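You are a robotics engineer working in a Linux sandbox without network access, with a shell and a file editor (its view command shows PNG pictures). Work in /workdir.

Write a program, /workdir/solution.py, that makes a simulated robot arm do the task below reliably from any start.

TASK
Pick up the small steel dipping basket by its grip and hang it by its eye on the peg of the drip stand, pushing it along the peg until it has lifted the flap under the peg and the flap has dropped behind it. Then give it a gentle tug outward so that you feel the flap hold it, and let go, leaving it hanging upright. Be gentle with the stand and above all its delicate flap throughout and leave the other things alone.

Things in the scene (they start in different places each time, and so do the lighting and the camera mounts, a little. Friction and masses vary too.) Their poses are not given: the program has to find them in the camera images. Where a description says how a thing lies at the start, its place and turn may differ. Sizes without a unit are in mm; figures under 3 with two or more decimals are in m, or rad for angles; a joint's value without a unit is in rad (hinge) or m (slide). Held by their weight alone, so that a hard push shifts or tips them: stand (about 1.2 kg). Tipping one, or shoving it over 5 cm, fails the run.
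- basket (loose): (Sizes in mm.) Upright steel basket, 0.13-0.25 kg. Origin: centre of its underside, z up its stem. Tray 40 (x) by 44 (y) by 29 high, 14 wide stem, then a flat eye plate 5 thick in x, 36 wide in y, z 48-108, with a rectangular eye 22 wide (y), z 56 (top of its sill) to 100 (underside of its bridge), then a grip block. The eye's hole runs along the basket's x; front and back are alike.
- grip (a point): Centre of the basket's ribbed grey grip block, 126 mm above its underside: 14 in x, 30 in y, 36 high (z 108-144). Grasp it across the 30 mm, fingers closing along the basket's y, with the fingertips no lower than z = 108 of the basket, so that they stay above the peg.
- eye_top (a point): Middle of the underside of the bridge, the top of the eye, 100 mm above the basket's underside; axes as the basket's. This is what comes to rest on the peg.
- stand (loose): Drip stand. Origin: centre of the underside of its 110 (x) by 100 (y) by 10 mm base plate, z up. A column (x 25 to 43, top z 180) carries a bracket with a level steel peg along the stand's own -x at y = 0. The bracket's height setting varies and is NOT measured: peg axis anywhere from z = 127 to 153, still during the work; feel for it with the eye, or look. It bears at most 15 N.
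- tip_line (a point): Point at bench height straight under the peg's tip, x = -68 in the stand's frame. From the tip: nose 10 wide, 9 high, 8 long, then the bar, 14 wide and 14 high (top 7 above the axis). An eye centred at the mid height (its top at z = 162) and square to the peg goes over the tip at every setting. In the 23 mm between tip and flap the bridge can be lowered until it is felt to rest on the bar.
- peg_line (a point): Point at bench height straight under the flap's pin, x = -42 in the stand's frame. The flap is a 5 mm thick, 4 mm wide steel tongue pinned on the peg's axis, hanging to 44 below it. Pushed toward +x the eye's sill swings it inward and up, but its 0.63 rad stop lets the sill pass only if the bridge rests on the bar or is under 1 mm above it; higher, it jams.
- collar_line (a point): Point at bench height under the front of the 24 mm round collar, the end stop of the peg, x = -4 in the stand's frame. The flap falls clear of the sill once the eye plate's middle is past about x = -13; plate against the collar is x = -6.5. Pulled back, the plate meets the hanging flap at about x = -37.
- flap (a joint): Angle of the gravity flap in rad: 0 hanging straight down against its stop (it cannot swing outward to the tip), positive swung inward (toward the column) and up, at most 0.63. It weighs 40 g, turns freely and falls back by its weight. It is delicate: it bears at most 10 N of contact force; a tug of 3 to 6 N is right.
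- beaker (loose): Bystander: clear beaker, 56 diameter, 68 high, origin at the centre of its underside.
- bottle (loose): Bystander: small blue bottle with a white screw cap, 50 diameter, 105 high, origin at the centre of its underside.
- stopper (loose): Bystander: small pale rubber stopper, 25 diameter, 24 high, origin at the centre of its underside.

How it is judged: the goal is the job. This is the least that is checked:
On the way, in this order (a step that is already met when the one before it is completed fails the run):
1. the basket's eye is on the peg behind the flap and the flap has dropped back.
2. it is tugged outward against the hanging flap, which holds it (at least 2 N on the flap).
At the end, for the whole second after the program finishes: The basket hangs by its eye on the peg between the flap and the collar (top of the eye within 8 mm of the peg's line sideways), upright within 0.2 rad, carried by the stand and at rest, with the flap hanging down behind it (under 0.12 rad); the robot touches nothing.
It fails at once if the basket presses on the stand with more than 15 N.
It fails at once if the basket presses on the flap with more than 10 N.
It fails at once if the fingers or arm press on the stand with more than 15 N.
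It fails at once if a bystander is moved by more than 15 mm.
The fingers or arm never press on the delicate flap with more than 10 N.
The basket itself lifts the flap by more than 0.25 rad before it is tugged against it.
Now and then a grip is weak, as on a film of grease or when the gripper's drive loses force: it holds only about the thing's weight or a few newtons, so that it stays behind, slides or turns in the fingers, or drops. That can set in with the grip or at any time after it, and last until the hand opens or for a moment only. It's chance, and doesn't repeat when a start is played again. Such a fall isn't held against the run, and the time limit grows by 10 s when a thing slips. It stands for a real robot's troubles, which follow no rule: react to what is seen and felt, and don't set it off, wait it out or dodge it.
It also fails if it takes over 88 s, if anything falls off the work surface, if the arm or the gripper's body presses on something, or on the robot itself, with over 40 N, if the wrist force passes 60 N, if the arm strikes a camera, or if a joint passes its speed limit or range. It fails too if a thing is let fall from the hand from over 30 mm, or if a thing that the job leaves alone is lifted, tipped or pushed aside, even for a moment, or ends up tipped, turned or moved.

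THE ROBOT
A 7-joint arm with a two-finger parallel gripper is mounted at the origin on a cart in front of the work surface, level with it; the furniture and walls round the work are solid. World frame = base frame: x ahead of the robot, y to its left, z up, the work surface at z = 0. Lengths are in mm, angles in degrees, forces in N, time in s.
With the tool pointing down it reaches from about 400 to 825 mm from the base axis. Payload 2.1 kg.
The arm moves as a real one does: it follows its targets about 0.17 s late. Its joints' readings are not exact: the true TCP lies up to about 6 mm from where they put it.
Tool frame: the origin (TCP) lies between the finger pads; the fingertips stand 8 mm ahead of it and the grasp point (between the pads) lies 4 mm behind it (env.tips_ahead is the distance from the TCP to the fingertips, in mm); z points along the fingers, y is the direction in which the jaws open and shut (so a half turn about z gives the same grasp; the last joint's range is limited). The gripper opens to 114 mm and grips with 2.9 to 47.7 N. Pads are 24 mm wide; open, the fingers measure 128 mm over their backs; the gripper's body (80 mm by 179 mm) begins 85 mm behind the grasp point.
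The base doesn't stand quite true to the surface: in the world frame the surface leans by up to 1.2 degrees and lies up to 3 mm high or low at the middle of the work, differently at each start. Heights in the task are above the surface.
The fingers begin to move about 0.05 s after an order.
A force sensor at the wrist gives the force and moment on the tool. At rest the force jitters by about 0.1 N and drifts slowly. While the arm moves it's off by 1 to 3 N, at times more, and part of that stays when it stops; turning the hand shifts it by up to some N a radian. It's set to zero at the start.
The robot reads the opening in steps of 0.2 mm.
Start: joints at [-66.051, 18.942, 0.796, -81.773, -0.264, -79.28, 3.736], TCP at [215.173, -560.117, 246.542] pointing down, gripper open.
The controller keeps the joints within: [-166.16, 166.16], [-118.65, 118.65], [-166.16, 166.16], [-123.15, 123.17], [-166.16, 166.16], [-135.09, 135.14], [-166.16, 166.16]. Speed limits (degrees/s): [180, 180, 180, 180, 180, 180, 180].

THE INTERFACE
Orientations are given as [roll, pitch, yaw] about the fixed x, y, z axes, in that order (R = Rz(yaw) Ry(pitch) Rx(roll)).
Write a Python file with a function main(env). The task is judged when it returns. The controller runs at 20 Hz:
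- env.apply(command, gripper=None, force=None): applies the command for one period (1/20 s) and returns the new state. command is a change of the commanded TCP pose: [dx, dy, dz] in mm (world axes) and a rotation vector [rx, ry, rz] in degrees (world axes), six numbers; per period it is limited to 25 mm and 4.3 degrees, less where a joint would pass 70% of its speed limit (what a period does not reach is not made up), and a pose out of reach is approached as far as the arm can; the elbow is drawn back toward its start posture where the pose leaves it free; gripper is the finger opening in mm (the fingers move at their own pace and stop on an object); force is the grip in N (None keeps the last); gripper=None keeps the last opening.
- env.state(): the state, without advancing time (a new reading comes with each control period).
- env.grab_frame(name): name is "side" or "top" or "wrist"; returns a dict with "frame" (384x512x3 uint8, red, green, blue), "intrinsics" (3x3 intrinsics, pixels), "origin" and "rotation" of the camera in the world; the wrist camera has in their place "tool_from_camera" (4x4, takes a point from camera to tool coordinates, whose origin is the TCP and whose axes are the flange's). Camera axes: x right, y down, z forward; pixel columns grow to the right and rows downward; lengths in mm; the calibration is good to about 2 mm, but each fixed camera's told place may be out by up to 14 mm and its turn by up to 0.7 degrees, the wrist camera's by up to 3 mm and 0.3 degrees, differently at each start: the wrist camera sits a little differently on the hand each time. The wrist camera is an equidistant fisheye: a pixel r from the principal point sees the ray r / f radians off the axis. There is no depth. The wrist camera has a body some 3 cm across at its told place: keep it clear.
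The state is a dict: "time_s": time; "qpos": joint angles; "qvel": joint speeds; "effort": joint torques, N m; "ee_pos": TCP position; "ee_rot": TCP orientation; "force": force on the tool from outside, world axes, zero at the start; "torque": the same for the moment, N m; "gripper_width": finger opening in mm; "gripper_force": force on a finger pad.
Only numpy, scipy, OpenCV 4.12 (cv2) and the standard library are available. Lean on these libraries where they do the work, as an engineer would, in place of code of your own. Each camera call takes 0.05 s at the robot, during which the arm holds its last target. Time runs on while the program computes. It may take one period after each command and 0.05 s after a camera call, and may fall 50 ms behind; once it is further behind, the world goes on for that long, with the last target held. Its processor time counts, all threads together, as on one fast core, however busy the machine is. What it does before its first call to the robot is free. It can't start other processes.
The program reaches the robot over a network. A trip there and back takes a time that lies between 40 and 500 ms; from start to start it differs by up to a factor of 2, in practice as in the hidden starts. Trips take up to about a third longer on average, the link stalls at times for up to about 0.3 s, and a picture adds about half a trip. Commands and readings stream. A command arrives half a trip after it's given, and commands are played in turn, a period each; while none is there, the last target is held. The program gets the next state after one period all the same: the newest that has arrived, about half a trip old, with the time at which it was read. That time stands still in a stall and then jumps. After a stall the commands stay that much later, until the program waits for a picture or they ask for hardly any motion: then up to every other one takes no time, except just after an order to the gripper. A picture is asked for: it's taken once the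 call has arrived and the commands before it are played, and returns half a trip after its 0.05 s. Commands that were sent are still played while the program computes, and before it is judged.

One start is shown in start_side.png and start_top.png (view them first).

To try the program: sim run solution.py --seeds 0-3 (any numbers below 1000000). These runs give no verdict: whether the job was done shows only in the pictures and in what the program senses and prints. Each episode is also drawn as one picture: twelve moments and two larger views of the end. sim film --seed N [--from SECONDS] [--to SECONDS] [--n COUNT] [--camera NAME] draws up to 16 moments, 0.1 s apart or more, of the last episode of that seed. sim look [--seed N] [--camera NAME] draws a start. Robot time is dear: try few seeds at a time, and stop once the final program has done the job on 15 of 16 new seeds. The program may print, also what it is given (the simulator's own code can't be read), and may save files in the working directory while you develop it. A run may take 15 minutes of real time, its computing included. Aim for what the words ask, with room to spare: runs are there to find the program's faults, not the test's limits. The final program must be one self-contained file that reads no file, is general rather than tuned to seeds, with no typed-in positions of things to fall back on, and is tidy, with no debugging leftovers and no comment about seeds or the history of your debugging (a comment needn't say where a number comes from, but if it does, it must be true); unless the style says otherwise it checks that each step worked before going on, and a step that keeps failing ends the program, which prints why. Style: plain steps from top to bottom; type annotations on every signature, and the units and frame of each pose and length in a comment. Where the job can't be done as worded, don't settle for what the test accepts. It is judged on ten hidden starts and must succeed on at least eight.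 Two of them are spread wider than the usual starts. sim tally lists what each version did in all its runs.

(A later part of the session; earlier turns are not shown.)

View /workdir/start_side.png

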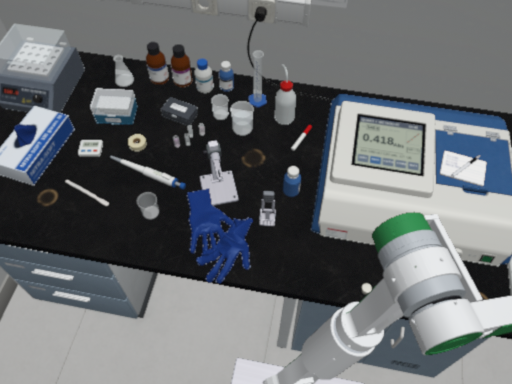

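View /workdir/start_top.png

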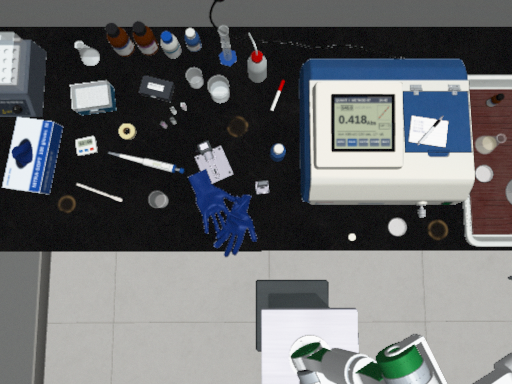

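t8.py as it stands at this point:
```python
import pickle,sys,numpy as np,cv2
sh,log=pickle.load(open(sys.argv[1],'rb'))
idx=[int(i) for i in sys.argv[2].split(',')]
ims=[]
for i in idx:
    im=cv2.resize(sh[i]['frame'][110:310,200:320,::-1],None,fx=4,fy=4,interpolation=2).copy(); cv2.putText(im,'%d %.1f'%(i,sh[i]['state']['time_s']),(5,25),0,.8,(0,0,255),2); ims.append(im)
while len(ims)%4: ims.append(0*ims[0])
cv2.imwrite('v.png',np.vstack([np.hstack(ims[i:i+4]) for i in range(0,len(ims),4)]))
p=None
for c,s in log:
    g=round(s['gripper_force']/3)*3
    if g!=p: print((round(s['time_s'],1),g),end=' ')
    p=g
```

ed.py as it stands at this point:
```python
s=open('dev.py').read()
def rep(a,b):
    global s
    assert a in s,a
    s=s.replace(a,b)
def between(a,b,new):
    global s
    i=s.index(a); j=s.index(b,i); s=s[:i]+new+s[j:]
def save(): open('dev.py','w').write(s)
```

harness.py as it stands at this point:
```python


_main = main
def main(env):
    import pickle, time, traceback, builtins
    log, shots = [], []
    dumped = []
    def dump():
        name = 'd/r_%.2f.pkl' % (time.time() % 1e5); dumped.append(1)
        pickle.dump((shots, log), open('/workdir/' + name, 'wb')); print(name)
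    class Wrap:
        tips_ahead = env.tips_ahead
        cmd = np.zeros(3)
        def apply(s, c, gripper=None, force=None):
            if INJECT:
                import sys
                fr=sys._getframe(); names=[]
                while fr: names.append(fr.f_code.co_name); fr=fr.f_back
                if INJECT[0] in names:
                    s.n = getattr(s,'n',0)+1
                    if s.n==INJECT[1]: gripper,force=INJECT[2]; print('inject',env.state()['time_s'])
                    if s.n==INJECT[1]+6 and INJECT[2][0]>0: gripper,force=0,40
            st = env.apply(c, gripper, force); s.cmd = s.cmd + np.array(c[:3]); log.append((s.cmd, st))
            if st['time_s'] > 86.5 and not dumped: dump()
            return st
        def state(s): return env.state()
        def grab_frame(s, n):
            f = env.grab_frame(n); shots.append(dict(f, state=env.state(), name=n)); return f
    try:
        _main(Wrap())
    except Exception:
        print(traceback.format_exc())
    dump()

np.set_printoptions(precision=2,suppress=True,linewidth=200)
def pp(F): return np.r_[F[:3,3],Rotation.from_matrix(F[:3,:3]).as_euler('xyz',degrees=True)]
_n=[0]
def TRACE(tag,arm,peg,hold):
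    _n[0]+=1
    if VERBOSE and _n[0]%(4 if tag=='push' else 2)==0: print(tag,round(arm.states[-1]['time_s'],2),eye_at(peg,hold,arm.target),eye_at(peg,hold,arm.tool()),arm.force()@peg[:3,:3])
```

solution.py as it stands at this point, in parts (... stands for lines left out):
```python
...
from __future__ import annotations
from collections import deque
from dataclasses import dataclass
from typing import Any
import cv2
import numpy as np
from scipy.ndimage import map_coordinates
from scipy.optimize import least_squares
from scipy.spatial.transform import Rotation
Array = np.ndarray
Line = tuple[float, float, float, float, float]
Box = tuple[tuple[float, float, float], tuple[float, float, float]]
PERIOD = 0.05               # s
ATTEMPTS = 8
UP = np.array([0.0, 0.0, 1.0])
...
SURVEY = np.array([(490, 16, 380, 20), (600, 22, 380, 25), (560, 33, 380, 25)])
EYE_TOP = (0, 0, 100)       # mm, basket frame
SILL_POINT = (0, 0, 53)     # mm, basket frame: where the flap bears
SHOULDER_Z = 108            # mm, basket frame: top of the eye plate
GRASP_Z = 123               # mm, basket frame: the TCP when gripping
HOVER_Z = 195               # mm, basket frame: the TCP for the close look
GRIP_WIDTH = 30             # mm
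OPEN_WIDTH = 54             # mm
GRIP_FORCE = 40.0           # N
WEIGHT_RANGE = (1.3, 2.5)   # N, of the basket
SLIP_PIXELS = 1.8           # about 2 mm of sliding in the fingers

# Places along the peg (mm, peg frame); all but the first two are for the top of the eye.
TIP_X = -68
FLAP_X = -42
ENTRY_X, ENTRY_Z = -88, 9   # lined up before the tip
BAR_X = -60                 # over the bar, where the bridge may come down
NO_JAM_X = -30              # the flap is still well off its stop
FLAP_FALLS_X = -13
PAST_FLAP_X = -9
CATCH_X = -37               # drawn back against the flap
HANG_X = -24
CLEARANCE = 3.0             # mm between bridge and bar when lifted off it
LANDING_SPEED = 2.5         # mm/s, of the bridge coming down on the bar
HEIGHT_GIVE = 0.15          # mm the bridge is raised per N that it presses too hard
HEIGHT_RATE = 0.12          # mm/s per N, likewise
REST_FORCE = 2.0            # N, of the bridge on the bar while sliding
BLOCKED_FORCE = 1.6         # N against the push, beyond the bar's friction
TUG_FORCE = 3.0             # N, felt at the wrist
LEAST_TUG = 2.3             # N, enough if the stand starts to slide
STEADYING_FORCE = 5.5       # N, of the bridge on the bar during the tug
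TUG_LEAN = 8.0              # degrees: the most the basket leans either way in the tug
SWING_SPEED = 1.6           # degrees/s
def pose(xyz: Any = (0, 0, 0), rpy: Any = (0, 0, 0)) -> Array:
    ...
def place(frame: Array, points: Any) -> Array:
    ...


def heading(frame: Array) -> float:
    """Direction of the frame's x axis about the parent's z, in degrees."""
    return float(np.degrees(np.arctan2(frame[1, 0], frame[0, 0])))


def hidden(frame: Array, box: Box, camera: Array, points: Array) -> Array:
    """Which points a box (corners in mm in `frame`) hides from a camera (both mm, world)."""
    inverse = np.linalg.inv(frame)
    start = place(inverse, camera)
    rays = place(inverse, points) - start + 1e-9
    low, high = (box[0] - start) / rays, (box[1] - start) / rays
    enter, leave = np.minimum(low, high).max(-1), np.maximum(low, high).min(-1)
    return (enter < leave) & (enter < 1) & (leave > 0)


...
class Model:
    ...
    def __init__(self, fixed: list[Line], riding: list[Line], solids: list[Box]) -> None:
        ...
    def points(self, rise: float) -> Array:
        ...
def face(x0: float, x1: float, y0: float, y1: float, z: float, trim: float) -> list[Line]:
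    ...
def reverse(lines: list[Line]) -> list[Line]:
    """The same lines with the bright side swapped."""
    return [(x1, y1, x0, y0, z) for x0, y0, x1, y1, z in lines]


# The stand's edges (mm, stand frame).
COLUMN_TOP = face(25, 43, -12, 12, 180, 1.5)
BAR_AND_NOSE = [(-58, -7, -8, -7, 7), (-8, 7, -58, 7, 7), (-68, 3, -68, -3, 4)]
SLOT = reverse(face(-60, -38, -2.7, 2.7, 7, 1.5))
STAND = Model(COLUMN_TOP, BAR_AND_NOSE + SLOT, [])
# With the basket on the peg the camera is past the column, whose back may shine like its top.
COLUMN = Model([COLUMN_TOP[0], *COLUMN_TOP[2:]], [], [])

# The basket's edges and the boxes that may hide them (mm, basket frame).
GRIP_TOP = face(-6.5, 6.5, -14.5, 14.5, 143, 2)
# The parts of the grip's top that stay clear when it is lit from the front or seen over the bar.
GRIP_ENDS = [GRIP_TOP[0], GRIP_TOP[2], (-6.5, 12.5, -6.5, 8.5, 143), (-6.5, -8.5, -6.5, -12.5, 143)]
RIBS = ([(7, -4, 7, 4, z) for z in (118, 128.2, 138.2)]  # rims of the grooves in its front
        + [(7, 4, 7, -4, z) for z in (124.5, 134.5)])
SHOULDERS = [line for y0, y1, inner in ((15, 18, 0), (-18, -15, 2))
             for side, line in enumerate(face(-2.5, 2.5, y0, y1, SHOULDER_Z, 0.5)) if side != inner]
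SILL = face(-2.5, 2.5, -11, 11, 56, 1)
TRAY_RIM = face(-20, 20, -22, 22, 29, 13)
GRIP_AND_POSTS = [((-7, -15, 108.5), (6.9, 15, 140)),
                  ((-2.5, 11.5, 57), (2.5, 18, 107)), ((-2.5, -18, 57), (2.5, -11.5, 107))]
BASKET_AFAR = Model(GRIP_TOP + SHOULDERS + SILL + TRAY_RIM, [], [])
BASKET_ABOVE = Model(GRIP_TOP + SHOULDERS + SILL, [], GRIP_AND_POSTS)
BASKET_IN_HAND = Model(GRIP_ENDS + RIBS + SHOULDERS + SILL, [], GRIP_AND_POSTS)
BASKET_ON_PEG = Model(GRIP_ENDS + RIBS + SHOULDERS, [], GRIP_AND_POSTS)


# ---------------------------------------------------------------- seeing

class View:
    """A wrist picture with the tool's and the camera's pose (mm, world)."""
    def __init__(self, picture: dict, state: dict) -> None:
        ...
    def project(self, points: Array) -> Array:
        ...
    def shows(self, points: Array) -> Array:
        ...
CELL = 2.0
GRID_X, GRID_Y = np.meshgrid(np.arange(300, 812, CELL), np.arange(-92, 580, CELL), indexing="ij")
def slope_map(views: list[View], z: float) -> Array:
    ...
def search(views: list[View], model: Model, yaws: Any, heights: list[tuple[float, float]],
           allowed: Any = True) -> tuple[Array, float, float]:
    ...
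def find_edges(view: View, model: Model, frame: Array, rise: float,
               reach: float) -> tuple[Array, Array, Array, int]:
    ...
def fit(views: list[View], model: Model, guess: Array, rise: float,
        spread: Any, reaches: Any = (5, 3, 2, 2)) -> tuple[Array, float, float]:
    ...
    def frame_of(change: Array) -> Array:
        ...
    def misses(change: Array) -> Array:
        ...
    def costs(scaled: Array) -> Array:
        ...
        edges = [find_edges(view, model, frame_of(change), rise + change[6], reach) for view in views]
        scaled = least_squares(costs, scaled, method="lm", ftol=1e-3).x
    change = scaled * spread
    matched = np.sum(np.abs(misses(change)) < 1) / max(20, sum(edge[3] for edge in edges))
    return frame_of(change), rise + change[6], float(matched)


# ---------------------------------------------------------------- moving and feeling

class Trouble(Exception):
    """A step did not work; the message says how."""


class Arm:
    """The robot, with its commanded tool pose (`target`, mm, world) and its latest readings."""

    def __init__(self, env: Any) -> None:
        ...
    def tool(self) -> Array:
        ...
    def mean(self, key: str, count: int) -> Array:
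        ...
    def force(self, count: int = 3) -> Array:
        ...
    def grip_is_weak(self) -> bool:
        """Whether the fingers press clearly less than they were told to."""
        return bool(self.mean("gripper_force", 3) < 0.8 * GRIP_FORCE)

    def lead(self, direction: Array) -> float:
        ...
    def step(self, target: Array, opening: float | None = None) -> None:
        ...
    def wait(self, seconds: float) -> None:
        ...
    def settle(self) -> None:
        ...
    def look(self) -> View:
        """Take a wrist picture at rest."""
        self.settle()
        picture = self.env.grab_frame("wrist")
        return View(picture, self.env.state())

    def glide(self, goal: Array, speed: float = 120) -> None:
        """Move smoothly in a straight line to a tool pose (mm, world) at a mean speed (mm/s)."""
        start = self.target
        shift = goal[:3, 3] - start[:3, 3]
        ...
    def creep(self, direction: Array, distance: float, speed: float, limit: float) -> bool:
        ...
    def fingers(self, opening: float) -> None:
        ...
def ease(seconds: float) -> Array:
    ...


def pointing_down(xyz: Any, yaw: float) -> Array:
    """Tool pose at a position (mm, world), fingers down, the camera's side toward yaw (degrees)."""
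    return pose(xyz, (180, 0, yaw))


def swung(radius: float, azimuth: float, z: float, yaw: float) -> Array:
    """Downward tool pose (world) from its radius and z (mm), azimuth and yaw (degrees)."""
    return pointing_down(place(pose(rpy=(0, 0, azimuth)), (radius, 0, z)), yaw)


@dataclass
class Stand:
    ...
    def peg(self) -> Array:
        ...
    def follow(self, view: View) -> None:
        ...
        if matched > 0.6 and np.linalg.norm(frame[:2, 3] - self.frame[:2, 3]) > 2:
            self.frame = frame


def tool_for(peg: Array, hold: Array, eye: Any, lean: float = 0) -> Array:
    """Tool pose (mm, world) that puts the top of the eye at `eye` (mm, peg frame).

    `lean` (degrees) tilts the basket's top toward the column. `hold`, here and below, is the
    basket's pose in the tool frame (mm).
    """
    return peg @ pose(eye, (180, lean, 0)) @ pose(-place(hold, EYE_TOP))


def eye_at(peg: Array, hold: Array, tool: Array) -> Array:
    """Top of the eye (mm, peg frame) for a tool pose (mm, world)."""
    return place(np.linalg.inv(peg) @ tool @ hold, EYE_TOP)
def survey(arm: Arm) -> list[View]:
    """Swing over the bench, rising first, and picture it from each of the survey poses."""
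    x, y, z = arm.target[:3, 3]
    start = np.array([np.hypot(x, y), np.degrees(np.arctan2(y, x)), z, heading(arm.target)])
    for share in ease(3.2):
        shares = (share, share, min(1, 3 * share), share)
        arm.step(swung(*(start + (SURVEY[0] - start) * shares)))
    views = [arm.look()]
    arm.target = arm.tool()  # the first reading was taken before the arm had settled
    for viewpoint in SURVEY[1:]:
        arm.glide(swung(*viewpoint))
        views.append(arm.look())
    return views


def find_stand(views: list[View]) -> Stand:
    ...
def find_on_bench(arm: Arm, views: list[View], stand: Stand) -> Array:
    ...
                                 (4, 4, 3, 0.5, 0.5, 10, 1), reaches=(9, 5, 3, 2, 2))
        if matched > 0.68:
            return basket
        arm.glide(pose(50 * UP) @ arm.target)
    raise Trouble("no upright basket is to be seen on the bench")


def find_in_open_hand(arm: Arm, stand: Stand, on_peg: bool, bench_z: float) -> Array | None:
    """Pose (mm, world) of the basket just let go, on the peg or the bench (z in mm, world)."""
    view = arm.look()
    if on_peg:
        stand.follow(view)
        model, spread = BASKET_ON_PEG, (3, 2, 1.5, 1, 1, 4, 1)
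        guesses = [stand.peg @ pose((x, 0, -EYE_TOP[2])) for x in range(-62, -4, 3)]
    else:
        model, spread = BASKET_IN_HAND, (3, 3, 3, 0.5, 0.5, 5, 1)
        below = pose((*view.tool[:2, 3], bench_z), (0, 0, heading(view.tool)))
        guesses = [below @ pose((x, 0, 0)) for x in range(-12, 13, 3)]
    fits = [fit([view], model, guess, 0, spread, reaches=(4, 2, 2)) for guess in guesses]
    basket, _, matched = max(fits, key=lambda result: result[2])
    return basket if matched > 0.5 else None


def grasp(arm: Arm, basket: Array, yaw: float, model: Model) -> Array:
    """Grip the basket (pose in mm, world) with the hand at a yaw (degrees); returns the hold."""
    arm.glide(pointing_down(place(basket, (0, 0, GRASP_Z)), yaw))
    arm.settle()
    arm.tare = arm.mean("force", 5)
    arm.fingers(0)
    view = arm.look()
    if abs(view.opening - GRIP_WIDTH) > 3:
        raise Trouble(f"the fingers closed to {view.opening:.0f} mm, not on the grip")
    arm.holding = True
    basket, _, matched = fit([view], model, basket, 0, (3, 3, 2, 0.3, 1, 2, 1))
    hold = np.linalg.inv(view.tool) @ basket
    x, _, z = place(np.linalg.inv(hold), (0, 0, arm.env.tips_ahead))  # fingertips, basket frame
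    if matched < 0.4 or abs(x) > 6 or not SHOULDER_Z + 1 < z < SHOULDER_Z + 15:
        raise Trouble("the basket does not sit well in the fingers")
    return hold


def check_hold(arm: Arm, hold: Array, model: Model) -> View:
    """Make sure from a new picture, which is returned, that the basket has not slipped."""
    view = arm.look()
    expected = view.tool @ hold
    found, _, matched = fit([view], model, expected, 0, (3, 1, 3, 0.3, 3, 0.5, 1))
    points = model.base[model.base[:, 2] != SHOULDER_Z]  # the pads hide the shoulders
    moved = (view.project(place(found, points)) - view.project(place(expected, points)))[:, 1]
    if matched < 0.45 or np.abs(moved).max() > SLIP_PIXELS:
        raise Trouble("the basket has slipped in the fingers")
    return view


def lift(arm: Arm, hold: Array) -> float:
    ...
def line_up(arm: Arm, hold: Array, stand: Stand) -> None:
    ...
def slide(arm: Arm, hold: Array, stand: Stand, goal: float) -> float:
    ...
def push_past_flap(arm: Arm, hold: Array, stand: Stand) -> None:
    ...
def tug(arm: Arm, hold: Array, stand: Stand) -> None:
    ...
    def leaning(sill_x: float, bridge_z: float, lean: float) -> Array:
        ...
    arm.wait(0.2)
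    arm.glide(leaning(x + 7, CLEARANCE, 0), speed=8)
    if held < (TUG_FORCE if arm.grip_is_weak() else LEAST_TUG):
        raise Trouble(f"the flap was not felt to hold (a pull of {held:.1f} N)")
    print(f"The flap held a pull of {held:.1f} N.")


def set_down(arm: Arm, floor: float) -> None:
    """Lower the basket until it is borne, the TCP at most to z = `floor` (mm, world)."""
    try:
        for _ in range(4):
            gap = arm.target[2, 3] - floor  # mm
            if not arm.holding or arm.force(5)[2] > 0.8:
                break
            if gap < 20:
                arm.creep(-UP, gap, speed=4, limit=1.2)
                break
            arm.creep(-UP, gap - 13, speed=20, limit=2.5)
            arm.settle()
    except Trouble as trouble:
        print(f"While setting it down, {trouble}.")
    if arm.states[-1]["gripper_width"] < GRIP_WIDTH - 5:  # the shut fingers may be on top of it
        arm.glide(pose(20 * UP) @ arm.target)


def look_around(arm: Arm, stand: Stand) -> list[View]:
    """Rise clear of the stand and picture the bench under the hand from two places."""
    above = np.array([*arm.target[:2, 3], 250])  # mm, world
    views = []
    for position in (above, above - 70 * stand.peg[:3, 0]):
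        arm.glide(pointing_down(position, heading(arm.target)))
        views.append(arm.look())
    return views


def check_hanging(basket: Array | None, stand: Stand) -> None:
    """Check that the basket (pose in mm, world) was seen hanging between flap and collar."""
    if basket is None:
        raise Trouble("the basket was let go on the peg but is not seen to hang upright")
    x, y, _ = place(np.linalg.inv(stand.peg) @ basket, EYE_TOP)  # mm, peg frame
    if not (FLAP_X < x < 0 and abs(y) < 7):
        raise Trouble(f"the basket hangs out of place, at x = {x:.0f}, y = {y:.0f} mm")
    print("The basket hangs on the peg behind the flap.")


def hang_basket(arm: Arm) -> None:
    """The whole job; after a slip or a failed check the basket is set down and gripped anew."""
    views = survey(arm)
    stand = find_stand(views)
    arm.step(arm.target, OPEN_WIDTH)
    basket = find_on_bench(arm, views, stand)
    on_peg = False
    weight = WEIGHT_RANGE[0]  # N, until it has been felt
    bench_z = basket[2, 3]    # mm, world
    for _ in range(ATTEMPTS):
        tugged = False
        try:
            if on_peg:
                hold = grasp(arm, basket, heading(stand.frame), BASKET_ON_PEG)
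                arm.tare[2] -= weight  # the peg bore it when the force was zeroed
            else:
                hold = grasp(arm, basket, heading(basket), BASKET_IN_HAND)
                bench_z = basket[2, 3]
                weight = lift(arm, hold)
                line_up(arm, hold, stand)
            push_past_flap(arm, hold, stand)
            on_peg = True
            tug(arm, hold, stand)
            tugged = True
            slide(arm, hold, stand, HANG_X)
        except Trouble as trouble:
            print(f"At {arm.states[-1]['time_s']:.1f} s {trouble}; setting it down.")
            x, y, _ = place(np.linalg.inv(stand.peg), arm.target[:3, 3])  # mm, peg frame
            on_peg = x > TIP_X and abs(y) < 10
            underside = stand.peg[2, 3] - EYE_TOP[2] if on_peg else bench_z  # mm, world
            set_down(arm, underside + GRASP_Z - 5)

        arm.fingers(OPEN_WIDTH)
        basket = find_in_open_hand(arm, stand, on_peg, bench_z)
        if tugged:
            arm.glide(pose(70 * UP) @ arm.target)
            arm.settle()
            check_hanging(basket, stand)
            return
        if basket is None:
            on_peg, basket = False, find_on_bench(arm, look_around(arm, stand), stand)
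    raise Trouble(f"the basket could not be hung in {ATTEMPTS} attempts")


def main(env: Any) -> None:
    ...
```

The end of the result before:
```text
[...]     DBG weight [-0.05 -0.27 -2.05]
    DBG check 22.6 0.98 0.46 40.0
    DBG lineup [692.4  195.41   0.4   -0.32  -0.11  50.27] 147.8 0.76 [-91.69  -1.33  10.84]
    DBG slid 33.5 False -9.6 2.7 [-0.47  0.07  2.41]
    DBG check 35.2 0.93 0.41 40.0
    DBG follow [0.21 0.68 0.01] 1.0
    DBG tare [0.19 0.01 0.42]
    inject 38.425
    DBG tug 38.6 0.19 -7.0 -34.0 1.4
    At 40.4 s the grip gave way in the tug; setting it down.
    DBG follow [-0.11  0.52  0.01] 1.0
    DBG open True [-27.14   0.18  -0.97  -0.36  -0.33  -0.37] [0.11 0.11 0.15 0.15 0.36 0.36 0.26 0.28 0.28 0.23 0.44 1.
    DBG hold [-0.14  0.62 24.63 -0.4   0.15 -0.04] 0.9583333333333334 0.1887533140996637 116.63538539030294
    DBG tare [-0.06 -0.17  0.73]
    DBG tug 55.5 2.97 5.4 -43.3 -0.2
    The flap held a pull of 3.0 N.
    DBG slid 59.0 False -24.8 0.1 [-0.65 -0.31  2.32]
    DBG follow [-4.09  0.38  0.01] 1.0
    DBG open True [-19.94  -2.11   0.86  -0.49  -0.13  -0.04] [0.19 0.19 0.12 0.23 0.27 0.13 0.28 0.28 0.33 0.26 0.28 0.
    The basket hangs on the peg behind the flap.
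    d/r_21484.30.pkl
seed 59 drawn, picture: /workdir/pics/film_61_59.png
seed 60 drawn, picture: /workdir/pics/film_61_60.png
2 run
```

```bash
cd /workdir; sed 's/self.mean("gripper_force", 3) < 0.8 \* GRIP_FORCE/False/' dev.py > dev2.py; cmp dev.py dev2.py; (cat dev2.py harness.py; echo VERBOSE=0; echo "INJECT=('tug',60,(0,6))") > run_tmp.py; sim run run_tmp.py --seeds 59 | cut -c1-120
```

```text
dev.py dev2.py differ: byte 15700, line 326
seed 59: ran (86.21 s, 1.53 s of it while the program computed)
  peaks (forces smoothed over 0.04 s; joint_speed as a share of its limit): {'wrist_N': 5.03, 'joint_speed': 0.4}
  printed:
    DBG bench [534.19 174.97   4.22  -0.     1.61  83.13] 0.8412698412698413
    DBG hold [-0.34  0.45 23.82  0.02 -1.21 -0.  ] 1.0 0.009259834892752006 115.82787709119448
    DBG check 20.6 1.0 0.29 40.0
    DBG weight [ 0.26  0.09 -1.51]
    DBG check 25.2 1.0 0.29 40.0
    DBG lineup [620.65 359.26  -1.38   0.16   0.02  31.32] 131.3 0.86 [-89.27   0.61   8.94]
    DBG slid 36.4 False -9.5 2.9 [-0.24 -0.22  1.47]
    DBG check 38.0 1.0 0.72 40.0
    DBG follow [ 0.66  0.65 -0.01] 1.0
    DBG tare [-0.01  0.16 -0.19]
    inject 41.2583
    DBG tug 44.4 0.06 -2.1 -37.3 0.8
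    At 45.6 s the grip gave way in the tug; setting it down.
    DBG follow [ 1.02  0.46 -0.01] 1.0
    DBG open True [-33.66  -0.01  -2.22  -0.96   1.44  -0.63] [0.21 0.21 0.23 0.44 0.44 0.49 0.21 0.23 0.49 0.46 0.82 0.
    DBG hold [-1.82  0.18 22.61 -0.92  0.29 -0.18] 1.0 1.89911748393242 114.6059468508974
    DBG tare [ 0.03 -0.06 -0.51]
    DBG tug 60.4 1.17 6.2 -47.0 -0.9
    DBG check 62.6 1.0 2.57 40.0
    At 62.6 s the basket has slipped in the fingers; setting it down.
    DBG follow [ 0.87  0.47 -0.01] 1.0
    DBG open True [-25.29  -0.02  -1.29   0.     0.32   0.1 ] [0.19 0.26 0.26 0.15 0.26 0.24 0.23 0.33 0.31 0.26 0.51 0.
    DBG hold [-0.99 -0.06 21.86  0.    0.99  0.02] 0.5 1.2259807600181394 113.83872830043559
    DBG tare [ 0.02 -0.17 -0.36]
    DBG tug 76.9 3.08 1.5 -40.7 -0.3
    The flap held a pull of 3.1 N.
    DBG slid 80.5 False -24.8 -0.0 [-0.61 -0.44  2.33]
    DBG follow [ 0.63  0.26 -0.01] 1.0
    DBG open True [-28.19  -0.45  -0.54  -0.33  -3.02  -0.47] [0.23 0.29 0.25 0.33 0.35 0.44 0.26 0.24 0.23 0.49 0.97 0.
    The basket hangs on the peg behind the flap.
    d/r_21652.38.pkl
seed 59 drawn, picture: /workdir/pics/film_62_59.png
1 run
```

```bash
cd /workdir; python3 t8.py d/r_21652.38.pkl 7,8,9,10,11,12,13
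```

View /workdir/v.png

```text
(0.0, 0) (18.4, 39) (41.5, 6) (46.1, 39) (46.1, 15) (46.2, 0) (49.2, 39) (65.2, 0) (68.4, 39) (80.9, 0)
```

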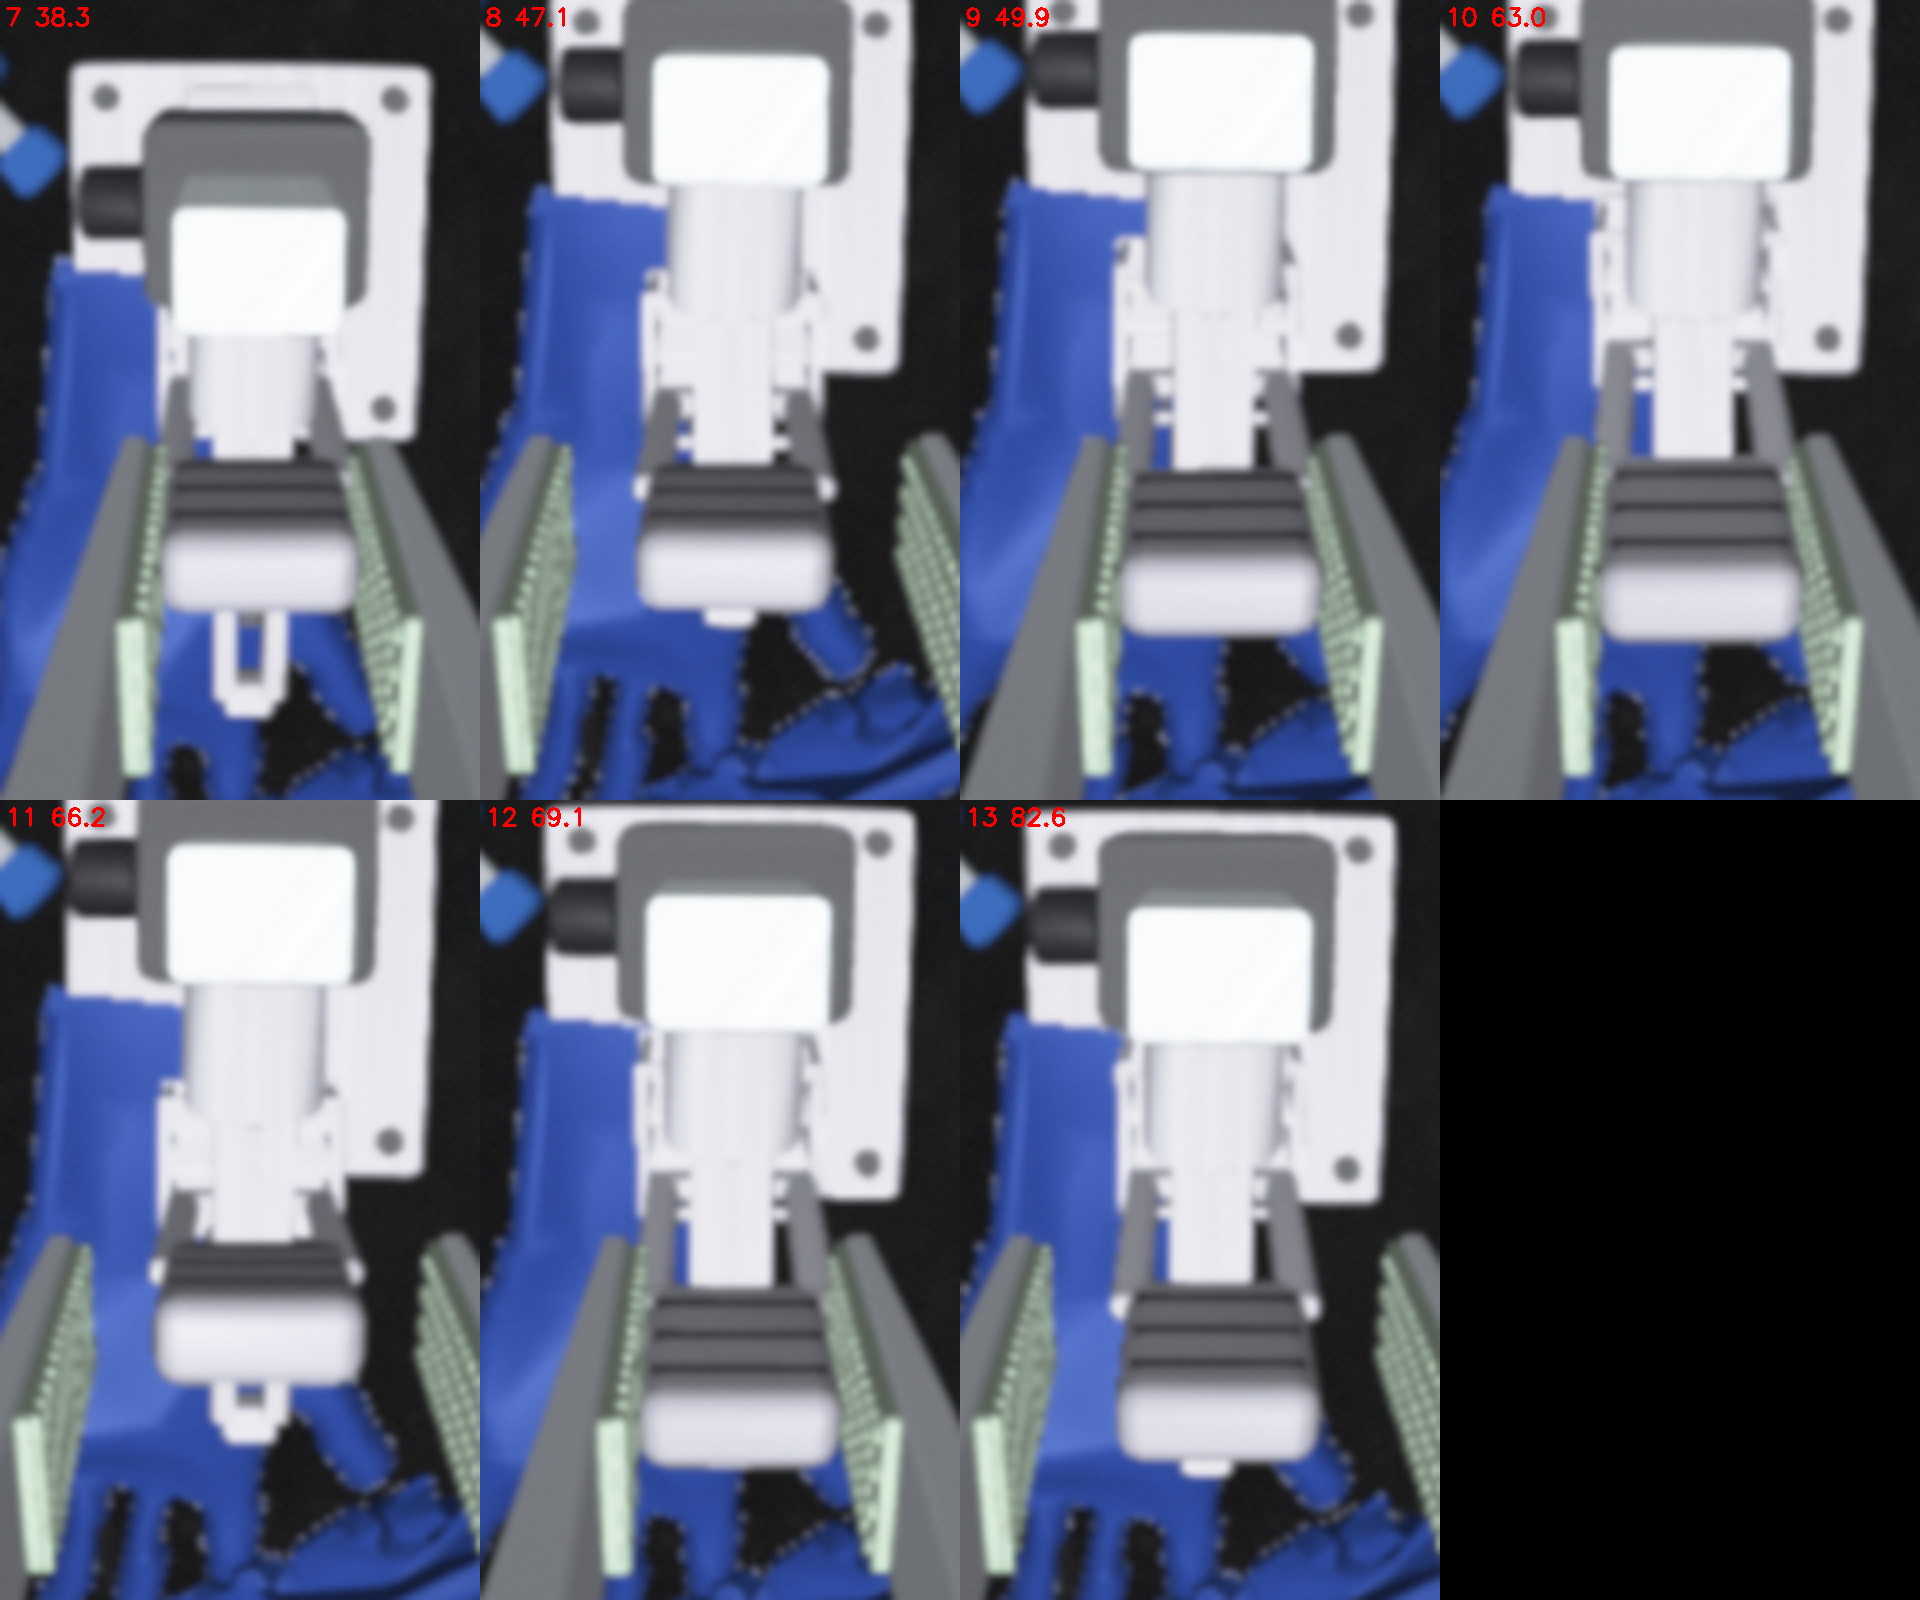

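```bash
cd /workdir; python3 - <<'E'
from ed import *
rep('''    `lean` (degrees) tilts the basket's top toward the column. `hold`, here and below, is the
    basket's pose in the tool frame (mm).
    """
    return peg @ pose(eye, (180, lean, 0)) @ pose(-place(hold, EYE_TOP))''','''    The basket is upright, or its top tilted toward the column by `lean` (degrees). `hold`, here
    and below, is the basket's pose in the tool frame (mm).
    """
    turned_in_hand = np.degrees(np.arcsin(hold[0, 2]))
    return peg @ pose(eye, (180, lean - turned_in_hand, 0)) @ pose(-place(hold, EYE_TOP))''')
rep("def grasp(",'''def fit_swung(view: View, guess: Array, pivot_z: float) -> tuple[Array, float]:
    """Pose (mm, world) of a basket on the peg, and the share of its edges matched.

    It may have turned far from the guess (mm, world) about z = `pivot_z` (mm, basket frame).
    """
    guesses = [guess @ pose((0, 0, pivot_z), (0, lean, 0)) @ pose((0, 0, -pivot_z))
               for lean in (0, -4, 4, -8, 8, -12, 12, -16, -20)]
    fits = [fit([view], BASKET_ON_PEG, start, 0, (2, 2, 1.5, 0.3, 4, 2, 1), (3, 2, 2))
            for start in guesses]
    basket, _, matched = max(fits, key=lambda result: result[2])
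    return basket, matched


def grasp(''')
save()
E
cat > e5.py <<'E'
def hang_basket(arm):
    views = survey(arm); stand = find_stand(views); arm.step(arm.target, OPEN_WIDTH)
    basket = find_on_bench(arm, views, stand)
    hold = grasp(arm, basket, heading(basket), BASKET_IN_HAND); weight = lift(arm, hold); line_up(arm, hold, stand)
    push_past_flap(arm, hold, stand)
    for lean in (0,2,-4,7):
        arm.glide(tool_for(stand.peg,hold,(-24,0,3),lean)); arm.settle(); set_down(arm,arm.target[2,3]-7)
        arm.fingers(OPEN_WIDTH); t0=arm.states[-1]['time_s']; V=[]
        for i in range(16):
            p=arm.env.grab_frame('wrist'); V.append((View(p,arm.env.state()),arm.env.state()['time_s']-t0))
        out=[]
        for v,t in V:
            B,m=fit_swung(v,stand.peg@pose((-24,0,-100)),100); q=pp(np.linalg.inv(stand.peg)@B@pose(EYE_TOP)); out.append((t,q[4],q[0],q[2],m))
        print('lean',lean); print(np.array(out).T)
        arm.wait(.1); arm.settle()
        arm.glide(pointing_down(place(stand.peg,(out[-1][2],0,23)),heading(stand.frame))); arm.settle(); arm.tare=arm.mean('force',5); arm.tare[2]-=weight
        arm.fingers(0); v=arm.look(); arm.holding=True
        B,m=fit_swung(v,stand.peg@pose((out[-1][2],0,-100)),100); hold=np.linalg.inv(v.tool)@B; print('hold',pp(hold@pose(EYE_TOP,(180,0,0))),m)
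        arm.glide(pose(3*UP)@arm.target)
E
(cat dev.py e5.py harness.py; echo VERBOSE=0; echo INJECT=None) > run_tmp.py; sim run run_tmp.py --seeds 59 | cut -c1-150
```

```text
seed 59: stopped at 88.00 s: out of time (88.0 s, 4.45 s of it while the program computed)
  peaks (forces smoothed over 0.04 s; joint_speed as a share of its limit): {'wrist_N': 4.8, 'joint_speed': 0.4}
  printed:
    DBG bench [534.15 174.95   4.02   0.01   1.6   83.12] 0.8412698412698413
    DBG hold [-0.36  0.43 23.82  0.03 -1.22  0.06] 1.0 0.023447780293901987 115.8286413129541
    DBG check 20.9 1.0 0.26 40.0
    DBG weight [ 0.04 -0.18 -1.58]
    DBG check 25.6 1.0 0.29 40.0
    DBG lineup [620.63 359.08  -1.09   0.1    0.02  31.26] 131.1 0.84 [-89.05   0.52   8.82]
    DBG slid 36.6 False -9.7 2.6 [-0.13  0.07  1.77]
    DBG check 38.2 1.0 0.56 40.0
    DBG follow [ 0.92  0.62 -0.01] 1.0
    lean 0
    [[  0.36   0.72   1.06   1.42   1.76   2.11   2.45   2.81   3.1    3.52   3.88   4.23   4.57   4.93   5.27   5.62]
     [  0.75   0.62   0.65   0.94   0.98   0.96   0.73   0.86   1.     1.     1.03   0.61   0.13   0.07   0.57   0.99]
     [-24.41 -24.35 -24.17 -24.39 -24.36 -24.37 -24.09 -24.07 -24.18 -24.26 -24.39 -24.39 -24.28 -24.25 -24.36 -24.39]
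     [ -1.96  -1.98  -1.92  -2.06  -1.97  -2.1   -2.08  -2.09  -2.17  -2.08  -2.02  -2.14  -2.23  -2.17  -2.13  -2.08]
     [  1.     1.     1.     1.     1.     1.     0.92   0.92   0.92   0.97   1.     1.     1.     1.     1.     1.  ]]
    hold [ 0.01 -0.22 24.34  0.01 -1.17  0.13] 1.0
    lean 2
    [[  0.36   0.71   1.05   1.41   1.77   2.1    2.46   2.8    3.16   3.52   3.87   4.21   4.58   4.92   5.27   5.57]
     [  1.3    1.51   0.95   1.33   1.41   1.25   1.17   0.89   0.43   0.35   0.31   0.46   0.55   1.04   1.1    0.95]
     [-24.   -23.99 -23.48 -23.82 -23.99 -23.86 -23.86 -24.   -23.88 -23.87 -23.9  -23.89 -23.92 -23.97 -24.03 -24.04]
     [ -2.11  -2.18  -2.    -1.98  -2.26  -2.16  -2.16  -2.36  -2.25  -2.06  -2.18  -2.11  -2.24  -2.32  -2.36  -2.38]
     [  0.97   1.     1.     1.     0.97   1.     1.     1.     1.     1.     1.     1.     1.     1.     1.     1.  ]]
    hold [-0.05 -0.05 24.31  0.   -1.79  0.  ] 1.0
    lean -4
    [[  0.37   0.72   1.06   1.42   1.77   2.13   2.49   2.84   3.2    3.55   3.9    4.25   4.6    4.95   5.31   5.66]
     [ -1.67  16.5   -1.22  -2.62  16.44   0.48  -3.64   0.63   2.46  -4.35  15.4   14.62  -3.9    2.31   0.57  -2.58]
     [-23.88 -31.28 -22.95 -23.27 -31.6  -23.05 -23.19 -19.3  -23.22 -23.09 -33.06 -32.6  -23.16 -23.15 -19.28 -23.3 ]
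     [ -2.09  -0.09  -1.97  -2.16  -0.27  -2.    -2.09  -1.43  -1.76  -2.07  -0.51  -0.26  -2.09  -1.82  -1.42  -2.09]
     [  1.     0.62   0.86   0.97   0.65   0.78   1.     0.6    0.67   1.     0.65   0.71   1.     0.67   0.6    1.  ]]
    hold [-0.14 -0.1  24.21  0.   -1.19  0.18] 1.0
seed 59 drawn, picture: /workdir/pics/film_63_59.png
1 run
```

```bash
cd /workdir; cat > t14.py <<'E'
import pickle,glob
from dev import *
np.set_printoptions(precision=1,suppress=True,linewidth=220)
M=Model([(7,5,7,-5,109)],[],[]); out=[]
for f in sorted(glob.glob('d/r_*'))[1:]:
    sh,log=pickle.load(open(f,'rb')); V=[View(s,s['state']) for s in sh]; v=V[4]
    if len(V)<8 or V[7].opening>35 or V[6].opening>35: continue
    B,_,q=fit([v],BASKET_ABOVE,v.tool@pose((0,0,123),(180,0,0)),0,(3,3,2,.3,1,2,1))
    B,_,q=fit([v],BASKET_IN_HAND,B,0,(3,3,2,.3,1,2,1)); H=np.linalg.inv(v.tool)@B
    w=V[7]; F=w.tool@H
    i,px,n,_=find_edges(w,M,F,0,3)
    if len(i): out.append(np.median(((px-w.project(place(F,M.base))[i])*n).sum(1)))
print(np.array(out),np.median(out)); print(w.project(place(F,[(7,0,109),(7,0,108),(6,0,109)])),n[0])
E
python3 t14.py
```

```text
[-2.4 -2.4 -2.4 -2.4 -0.6 -2.5 -2.3 -2.5 -2.9 -2.3 -2.3 -2.3 -2.4 -2.  -2.4 -2.4 -2.5 -2.5 -2.4 -2.4 -2.7 -2.3 -2.4 -2.4 -2.4 -2.6 -2.4 -2.3 -2.4 -2.3 -2.4 -2.3] -2.3955050813850143
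[[263.6 221.9]
 [263.6 221.4]
 [263.6 223.3]] [ 0. -1.]
```

```bash
cd /workdir; python3 - <<'E'
from ed import *
rep("(6.9, 15, 140)","(5.9, 15, 140)")
rep("SILL = face(","GRIP_FOOT = [(6, 6, 6, -6, 111)]  # its rounded lower front edge, dark against the bar\nSILL = face(")
rep("BASKET_ON_PEG = Model(GRIP_ENDS + RIBS + SHOULDERS","BASKET_ON_PEG = Model(GRIP_ENDS + RIBS + GRIP_FOOT + SHOULDERS")
rep('''

# ---------------------------------------------------------------- moving and feeling''','''

def best_fit(view: View, model: Model, guesses: list[Array], spread: Any) -> tuple[Array, float]:
    """The best of the fits from several poses, likeliest first (mm, world), and its matched share."""
    best = (guesses[0], 0.0)
    for guess in guesses:
        frame, _, matched = fit([view], model, guess, 0, spread, reaches=(4, 2, 2))
        if matched > best[1]:
            best = (frame, matched)
        if matched > 0.93:
            break
    return best


# ---------------------------------------------------------------- moving and feeling''')
rep("def hidden(",'''def swung_about(frame: Array, z: float, lean: float) -> Array:
    """A pose (mm) turned by `lean` degrees about the line along its y at its own height z (mm)."""
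    return frame @ pose((0, 0, z), (0, lean, 0)) @ pose((0, 0, -z))


def hidden(''')
rep("def swung(","def around_base("); rep("arm.step(swung(","arm.step(around_base("); rep("arm.glide(swung(","arm.glide(around_base(")
between("def find_in_open_hand(","def check_hold(",'''def find_set_down(arm: Arm, bench_z: float) -> Array | None:
    """Pose (mm, world) of a basket that stands between the open fingers (bench z in mm, world)."""
    view = arm.look()
    below = pose((*view.tool[:2, 3], bench_z), (0, 0, heading(view.tool)))
    guesses = [below @ pose((x, 0, 0)) for x in sorted(range(-12, 13, 3), key=abs)]
    basket, matched = best_fit(view, BASKET_IN_HAND, guesses, (3, 3, 3, 0.5, 0.5, 5, 1))
    print("DBG bench open", pp(np.linalg.inv(below) @ basket), matched)
    return basket if matched > 0.5 else None


def find_hanging(arm: Arm, stand: Stand) -> tuple[Array | None, bool]:
    """Pose (mm, world) about which the basket hangs between the open fingers; is it at rest?"""
    views = [arm.look()]
    for pause in (0, 0.1):  # uneven, so that a swing can't keep time with the pictures
        arm.wait(pause)
        views.append(arm.snap())
    stand.follow(views[0])
    from_world = np.linalg.inv(stand.peg)
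    x = place(from_world, views[0].tool[:3, 3])[0]  # mm, peg frame
    shifts, leans = (0, 3, -3, 6, -6, 9, -9), []    # mm along the peg; degrees
    for view in views:
        guesses = [swung_about(stand.peg @ pose((x + shift, 0, -EYE_TOP[2])), EYE_TOP[2], lean)
                   for lean in (0, -6, 6) for shift in shifts]
        basket, matched = best_fit(view, BASKET_ON_PEG, guesses, (3, 2, 1.5, 1, 3, 4, 1))
        print("DBG hanging", pp(from_world @ basket @ pose(EYE_TOP)), round(matched, 2))
        if matched > 0.5:
            eye, shifts = place(from_world @ basket, EYE_TOP), (0,)
            x = eye[0]
            leans.append(np.degrees(np.arcsin((from_world @ basket)[0, 2])))
    if not leans:
        return None, False
    at_rest = len(leans) == len(views) and np.abs(leans).max() < 4 and np.ptp(leans) < 2
    return stand.peg @ pose(eye - EYE_TOP), at_rest


def grasp(arm: Arm, basket: Array, on_peg: bool) -> Array:
    """Grip the basket (pose in mm, world) and return the hold."""
    arm.glide(pointing_down(place(basket, (0, 0, GRASP_Z)), heading(basket)))
    arm.settle()
    arm.tare = arm.mean("force", 5)
    arm.fingers(0)
    view = arm.look()
    if abs(view.opening - GRIP_WIDTH) > 3:
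        raise Trouble(f"the fingers closed to {view.opening:.0f} mm, not on the grip")
    arm.holding = True
    if on_peg:  # it may have been caught in mid-swing
        guesses = [swung_about(basket, EYE_TOP[2], lean) for lean in TRIAL_LEANS]
        basket, matched = best_fit(view, BASKET_ON_PEG, guesses, (3, 3, 1.5, 0.3, 3, 2, 1))
    else:
        basket, _, matched = fit([view], BASKET_IN_HAND, basket, 0, (3, 3, 2, 0.3, 1, 2, 1))
    hold = np.linalg.inv(view.tool) @ basket
    x, _, z = place(np.linalg.inv(hold), (0, 0, arm.env.tips_ahead))  # fingertips, basket frame
    print("DBG hold", pp(hold @ pose(EYE_TOP, (180, 0, 0))), round(matched, 2))
    if matched < 0.4 or abs(x) > 7 or not SHOULDER_Z + 1 < z < SHOULDER_Z + 15:
        raise Trouble("the basket does not sit well in the fingers")
    return hold


''')
rep('''        self.settle()
        picture = self.env.grab_frame("wrist")
        return View(picture, self.env.state())
''','''        self.settle()
        return self.snap()

    def snap(self) -> View:
        """Take a wrist picture now."""
        picture = self.env.grab_frame("wrist")
        return View(picture, self.env.state())
''')
rep("grasp(arm, basket, heading(stand.frame), BASKET_ON_PEG)","grasp(arm, basket, on_peg=True)")
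rep("SLIP_PIXELS =","TRIAL_LEANS = (0, -4, 4, -8, 8, -12, 12, -16, -20)  # degrees, of a basket that may have turned\nSLIP_PIXELS =")
rep("def set_down(",'''def straighten(arm: Arm, hold: Array, stand: Stand, least_x: float) -> Array:
    """See how the basket on the peg now sits in the fingers and turn it upright; returns the hold.

    Let go more than a few degrees from upright, it would swing for a long time. Its eye is
    brought just above the bar, at x = `least_x` (mm, peg frame) or further in.
    """
    view = arm.look()
    guesses = [swung_about(view.tool @ hold @ pose((0, 0, slid)), GRASP_Z, lean)
               for slid in (0, -4, 4, -8, -12) for lean in TRIAL_LEANS]
    basket, matched = best_fit(view, BASKET_ON_PEG, guesses, (2, 1, 2, 0.3, 1.5, 0.5, 1))
    seen = np.linalg.inv(view.tool) @ basket
    print("DBG straighten", pp(seen @ pose(EYE_TOP, (180, 0, 0))), round(matched, 2))
    if matched > 0.6 and np.linalg.norm(place(seen, SILL_POINT) - place(hold, SILL_POINT)) > 1.5:
        hold = seen
    x = max(eye_at(stand.peg, hold, arm.target)[0], least_x)
    arm.glide(tool_for(stand.peg, hold, (x, 0, CLEARANCE)), speed=15)
    return hold


def set_down(''')
between("def check_hanging(","def main(",'''def recover(arm: Arm, hold: Array, stand: Stand, bench_z: float) -> bool:
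    """Set the basket down on what is beneath it (bench z in mm, world); True if that is the peg."""
    x, y, _ = place(np.linalg.inv(stand.peg), arm.target[:3, 3])  # mm, peg frame
    on_peg = x > TIP_X and abs(y) < 10
    try:
        if on_peg and arm.holding and not NO_JAM_X + 5 < x < FLAP_FALLS_X:
            straighten(arm, hold, stand, BAR_X + 5)
        underside = stand.peg[2, 3] - EYE_TOP[2] if on_peg else bench_z  # mm, world
        set_down(arm, underside + GRASP_Z - 5)
    except Slip as slip:
        print(f"While setting it down, {slip}.")
    if arm.states[-1]["gripper_width"] < GRIP_WIDTH - 5:  # the shut fingers may be on top of it
        arm.glide(pose(20 * UP) @ arm.target)
    return on_peg


def withdraw(arm: Arm, basket: Array, stand: Stand) -> None:
    """Rise clear and check that the basket (pose in mm, world) hangs between flap and collar."""
    arm.glide(pose(70 * UP) @ arm.target)
    arm.settle()
    x, y, _ = place(np.linalg.inv(stand.peg) @ basket, EYE_TOP)  # mm, peg frame
    if not (FLAP_X < x < 0 and abs(y) < 7):
        raise Trouble(f"the basket hangs out of place, at x = {x:.0f}, y = {y:.0f} mm")
    print("The basket hangs at rest on the peg, behind the flap.")


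def hang_basket(arm: Arm) -> None:
    """The whole job; after a slip or a failed check the basket is set down and gripped anew."""
    views = survey(arm)
    stand = find_stand(views)
    arm.step(arm.target, OPEN_WIDTH)
    basket = find_on_bench(arm, views, stand)
    on_peg = behind_flap = tugged = False
    hold = pointing_down((0, 0, GRASP_Z), 0)  # mm, tool frame; until it has been seen
    weight = WEIGHT_RANGE[0]                  # N, until it has been felt
    bench_z = basket[2, 3]                    # mm, world
    for _ in range(ATTEMPTS):
        try:
            if on_peg:
                hold = regrip(arm, basket, stand, weight, behind_flap)
            else:
                bench_z = basket[2, 3]
                hold = grasp(arm, basket, on_peg=False)
                weight = lift(arm, hold)
                line_up(arm, hold, stand)
            if not behind_flap:
                push_past_flap(arm, hold, stand)
                on_peg = behind_flap = True
            if not tugged:
                tug(arm, hold, stand)
                tugged = True
            hold = straighten(arm, hold, stand, CATCH_X + 4)
            slide(arm, hold, stand, HANG_X)
        except Trouble as trouble:
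            print(f"At {arm.states[-1]['time_s']:.1f} s {trouble}; setting it down.")
            behind_flap = tugged or (behind_flap and isinstance(trouble, Slip))
            on_peg = recover(arm, hold, stand, bench_z)

        arm.fingers(OPEN_WIDTH)
        basket, at_rest = find_hanging(arm, stand) if on_peg else (find_set_down(arm, bench_z), True)
        if basket is None and behind_flap:
            raise Trouble("the basket was let go on the peg but is not seen there")
        if basket is None:
            on_peg, basket = False, find_on_bench(arm, look_around(arm, stand), stand)
        elif tugged and at_rest:
            withdraw(arm, basket, stand)
            return
        elif tugged:
            print("The basket is swinging; gripping it again to still it.")
    raise Trouble(f"the basket could not be hung in {ATTEMPTS} attempts")


''')
between("    try:\n        for _ in range(4):\n            gap","def look_around(",'''    for _ in range(4):
        gap = arm.target[2, 3] - floor  # mm
        if not arm.holding or arm.force(5)[2] > 0.8:
            return
        if gap < 20:
            arm.creep(-UP, gap, speed=4, limit=1.2)
            return
        arm.creep(-UP, gap - 13, speed=20, limit=2.5)
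        arm.settle()


''')
rep('''    if behind_flap or x < NO_JAM_X + 3:  # further in, the raised flap may be lying on the sill
        arm.glide(pose(CLEARANCE * UP) @ arm.target)
''','''    if behind_flap or x < NO_JAM_X + 3:  # further in, the raised flap may be lying on the sill
        arm.glide(pose(CLEARANCE * UP) @ arm.target)
    arm.glide(tool_for(stand.peg, hold, eye_at(stand.peg, hold, arm.target)))
''')
rep("GRIP_FORCE = 40.0","GRIP_FORCE = 45.0")
save()
h=open('harness.py').read().replace("gripper,force=0,40","gripper,force=0,45"); open('harness.py','w').write(h)
E
cat > t15.py <<'E'
import pickle,glob,time
from dev import *
np.set_printoptions(precision=1,suppress=True,linewidth=220)
def pp(F): return np.r_[F[:3,3],Rotation.from_matrix(F[:3,:3]).as_euler('xyz',degrees=True)]
f=sorted(glob.glob('d/r_*'))[-1]; print(f)
sh,log=pickle.load(open(f,'rb')); V=[View(s,s['state']) for s in sh]
st=find_stand(V[:3]); st.frame,st.rise,_=fit([V[6]],STAND,st.frame,st.rise,(4,4,3,.3,.3,2,3),(8,4,2,2)); fw=np.linalg.inv(st.peg)
o=[]
for v in V[8:]:
    t=time.process_time(); x=place(fw,v.tool[:3,3])[0]
    g=[swung_about(st.peg@pose((x+s,0,-100)),100,l) for l in (0,-6,6) for s in (0,3,-3,6,-6,9,-9)]
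    B,m=best_fit(v,BASKET_ON_PEG,g,(3,2,1.5,1,3,4,1)); q=pp(fw@B@pose(EYE_TOP)); o.append((q[4],q[0],q[2],m*10,time.process_time()-t))
o=np.array(o)
for i in range(0,len(o),17): print(o[i:i+17].T)
E
python3 t15.py
```

```text
d/r_21652.38.pkl
[[  2.2  -2.   -8.7   6.5  -5.7  -5.5]
 [-34.7 -34.7 -30.2 -29.4 -29.3 -27.1]
 [ -0.6  -0.4   1.3  -0.2  -0.3  -0.2]
 [  9.6  10.   10.    7.5  10.   10. ]
 [  0.1   0.    0.1   0.6   0.1   0.1]]
```

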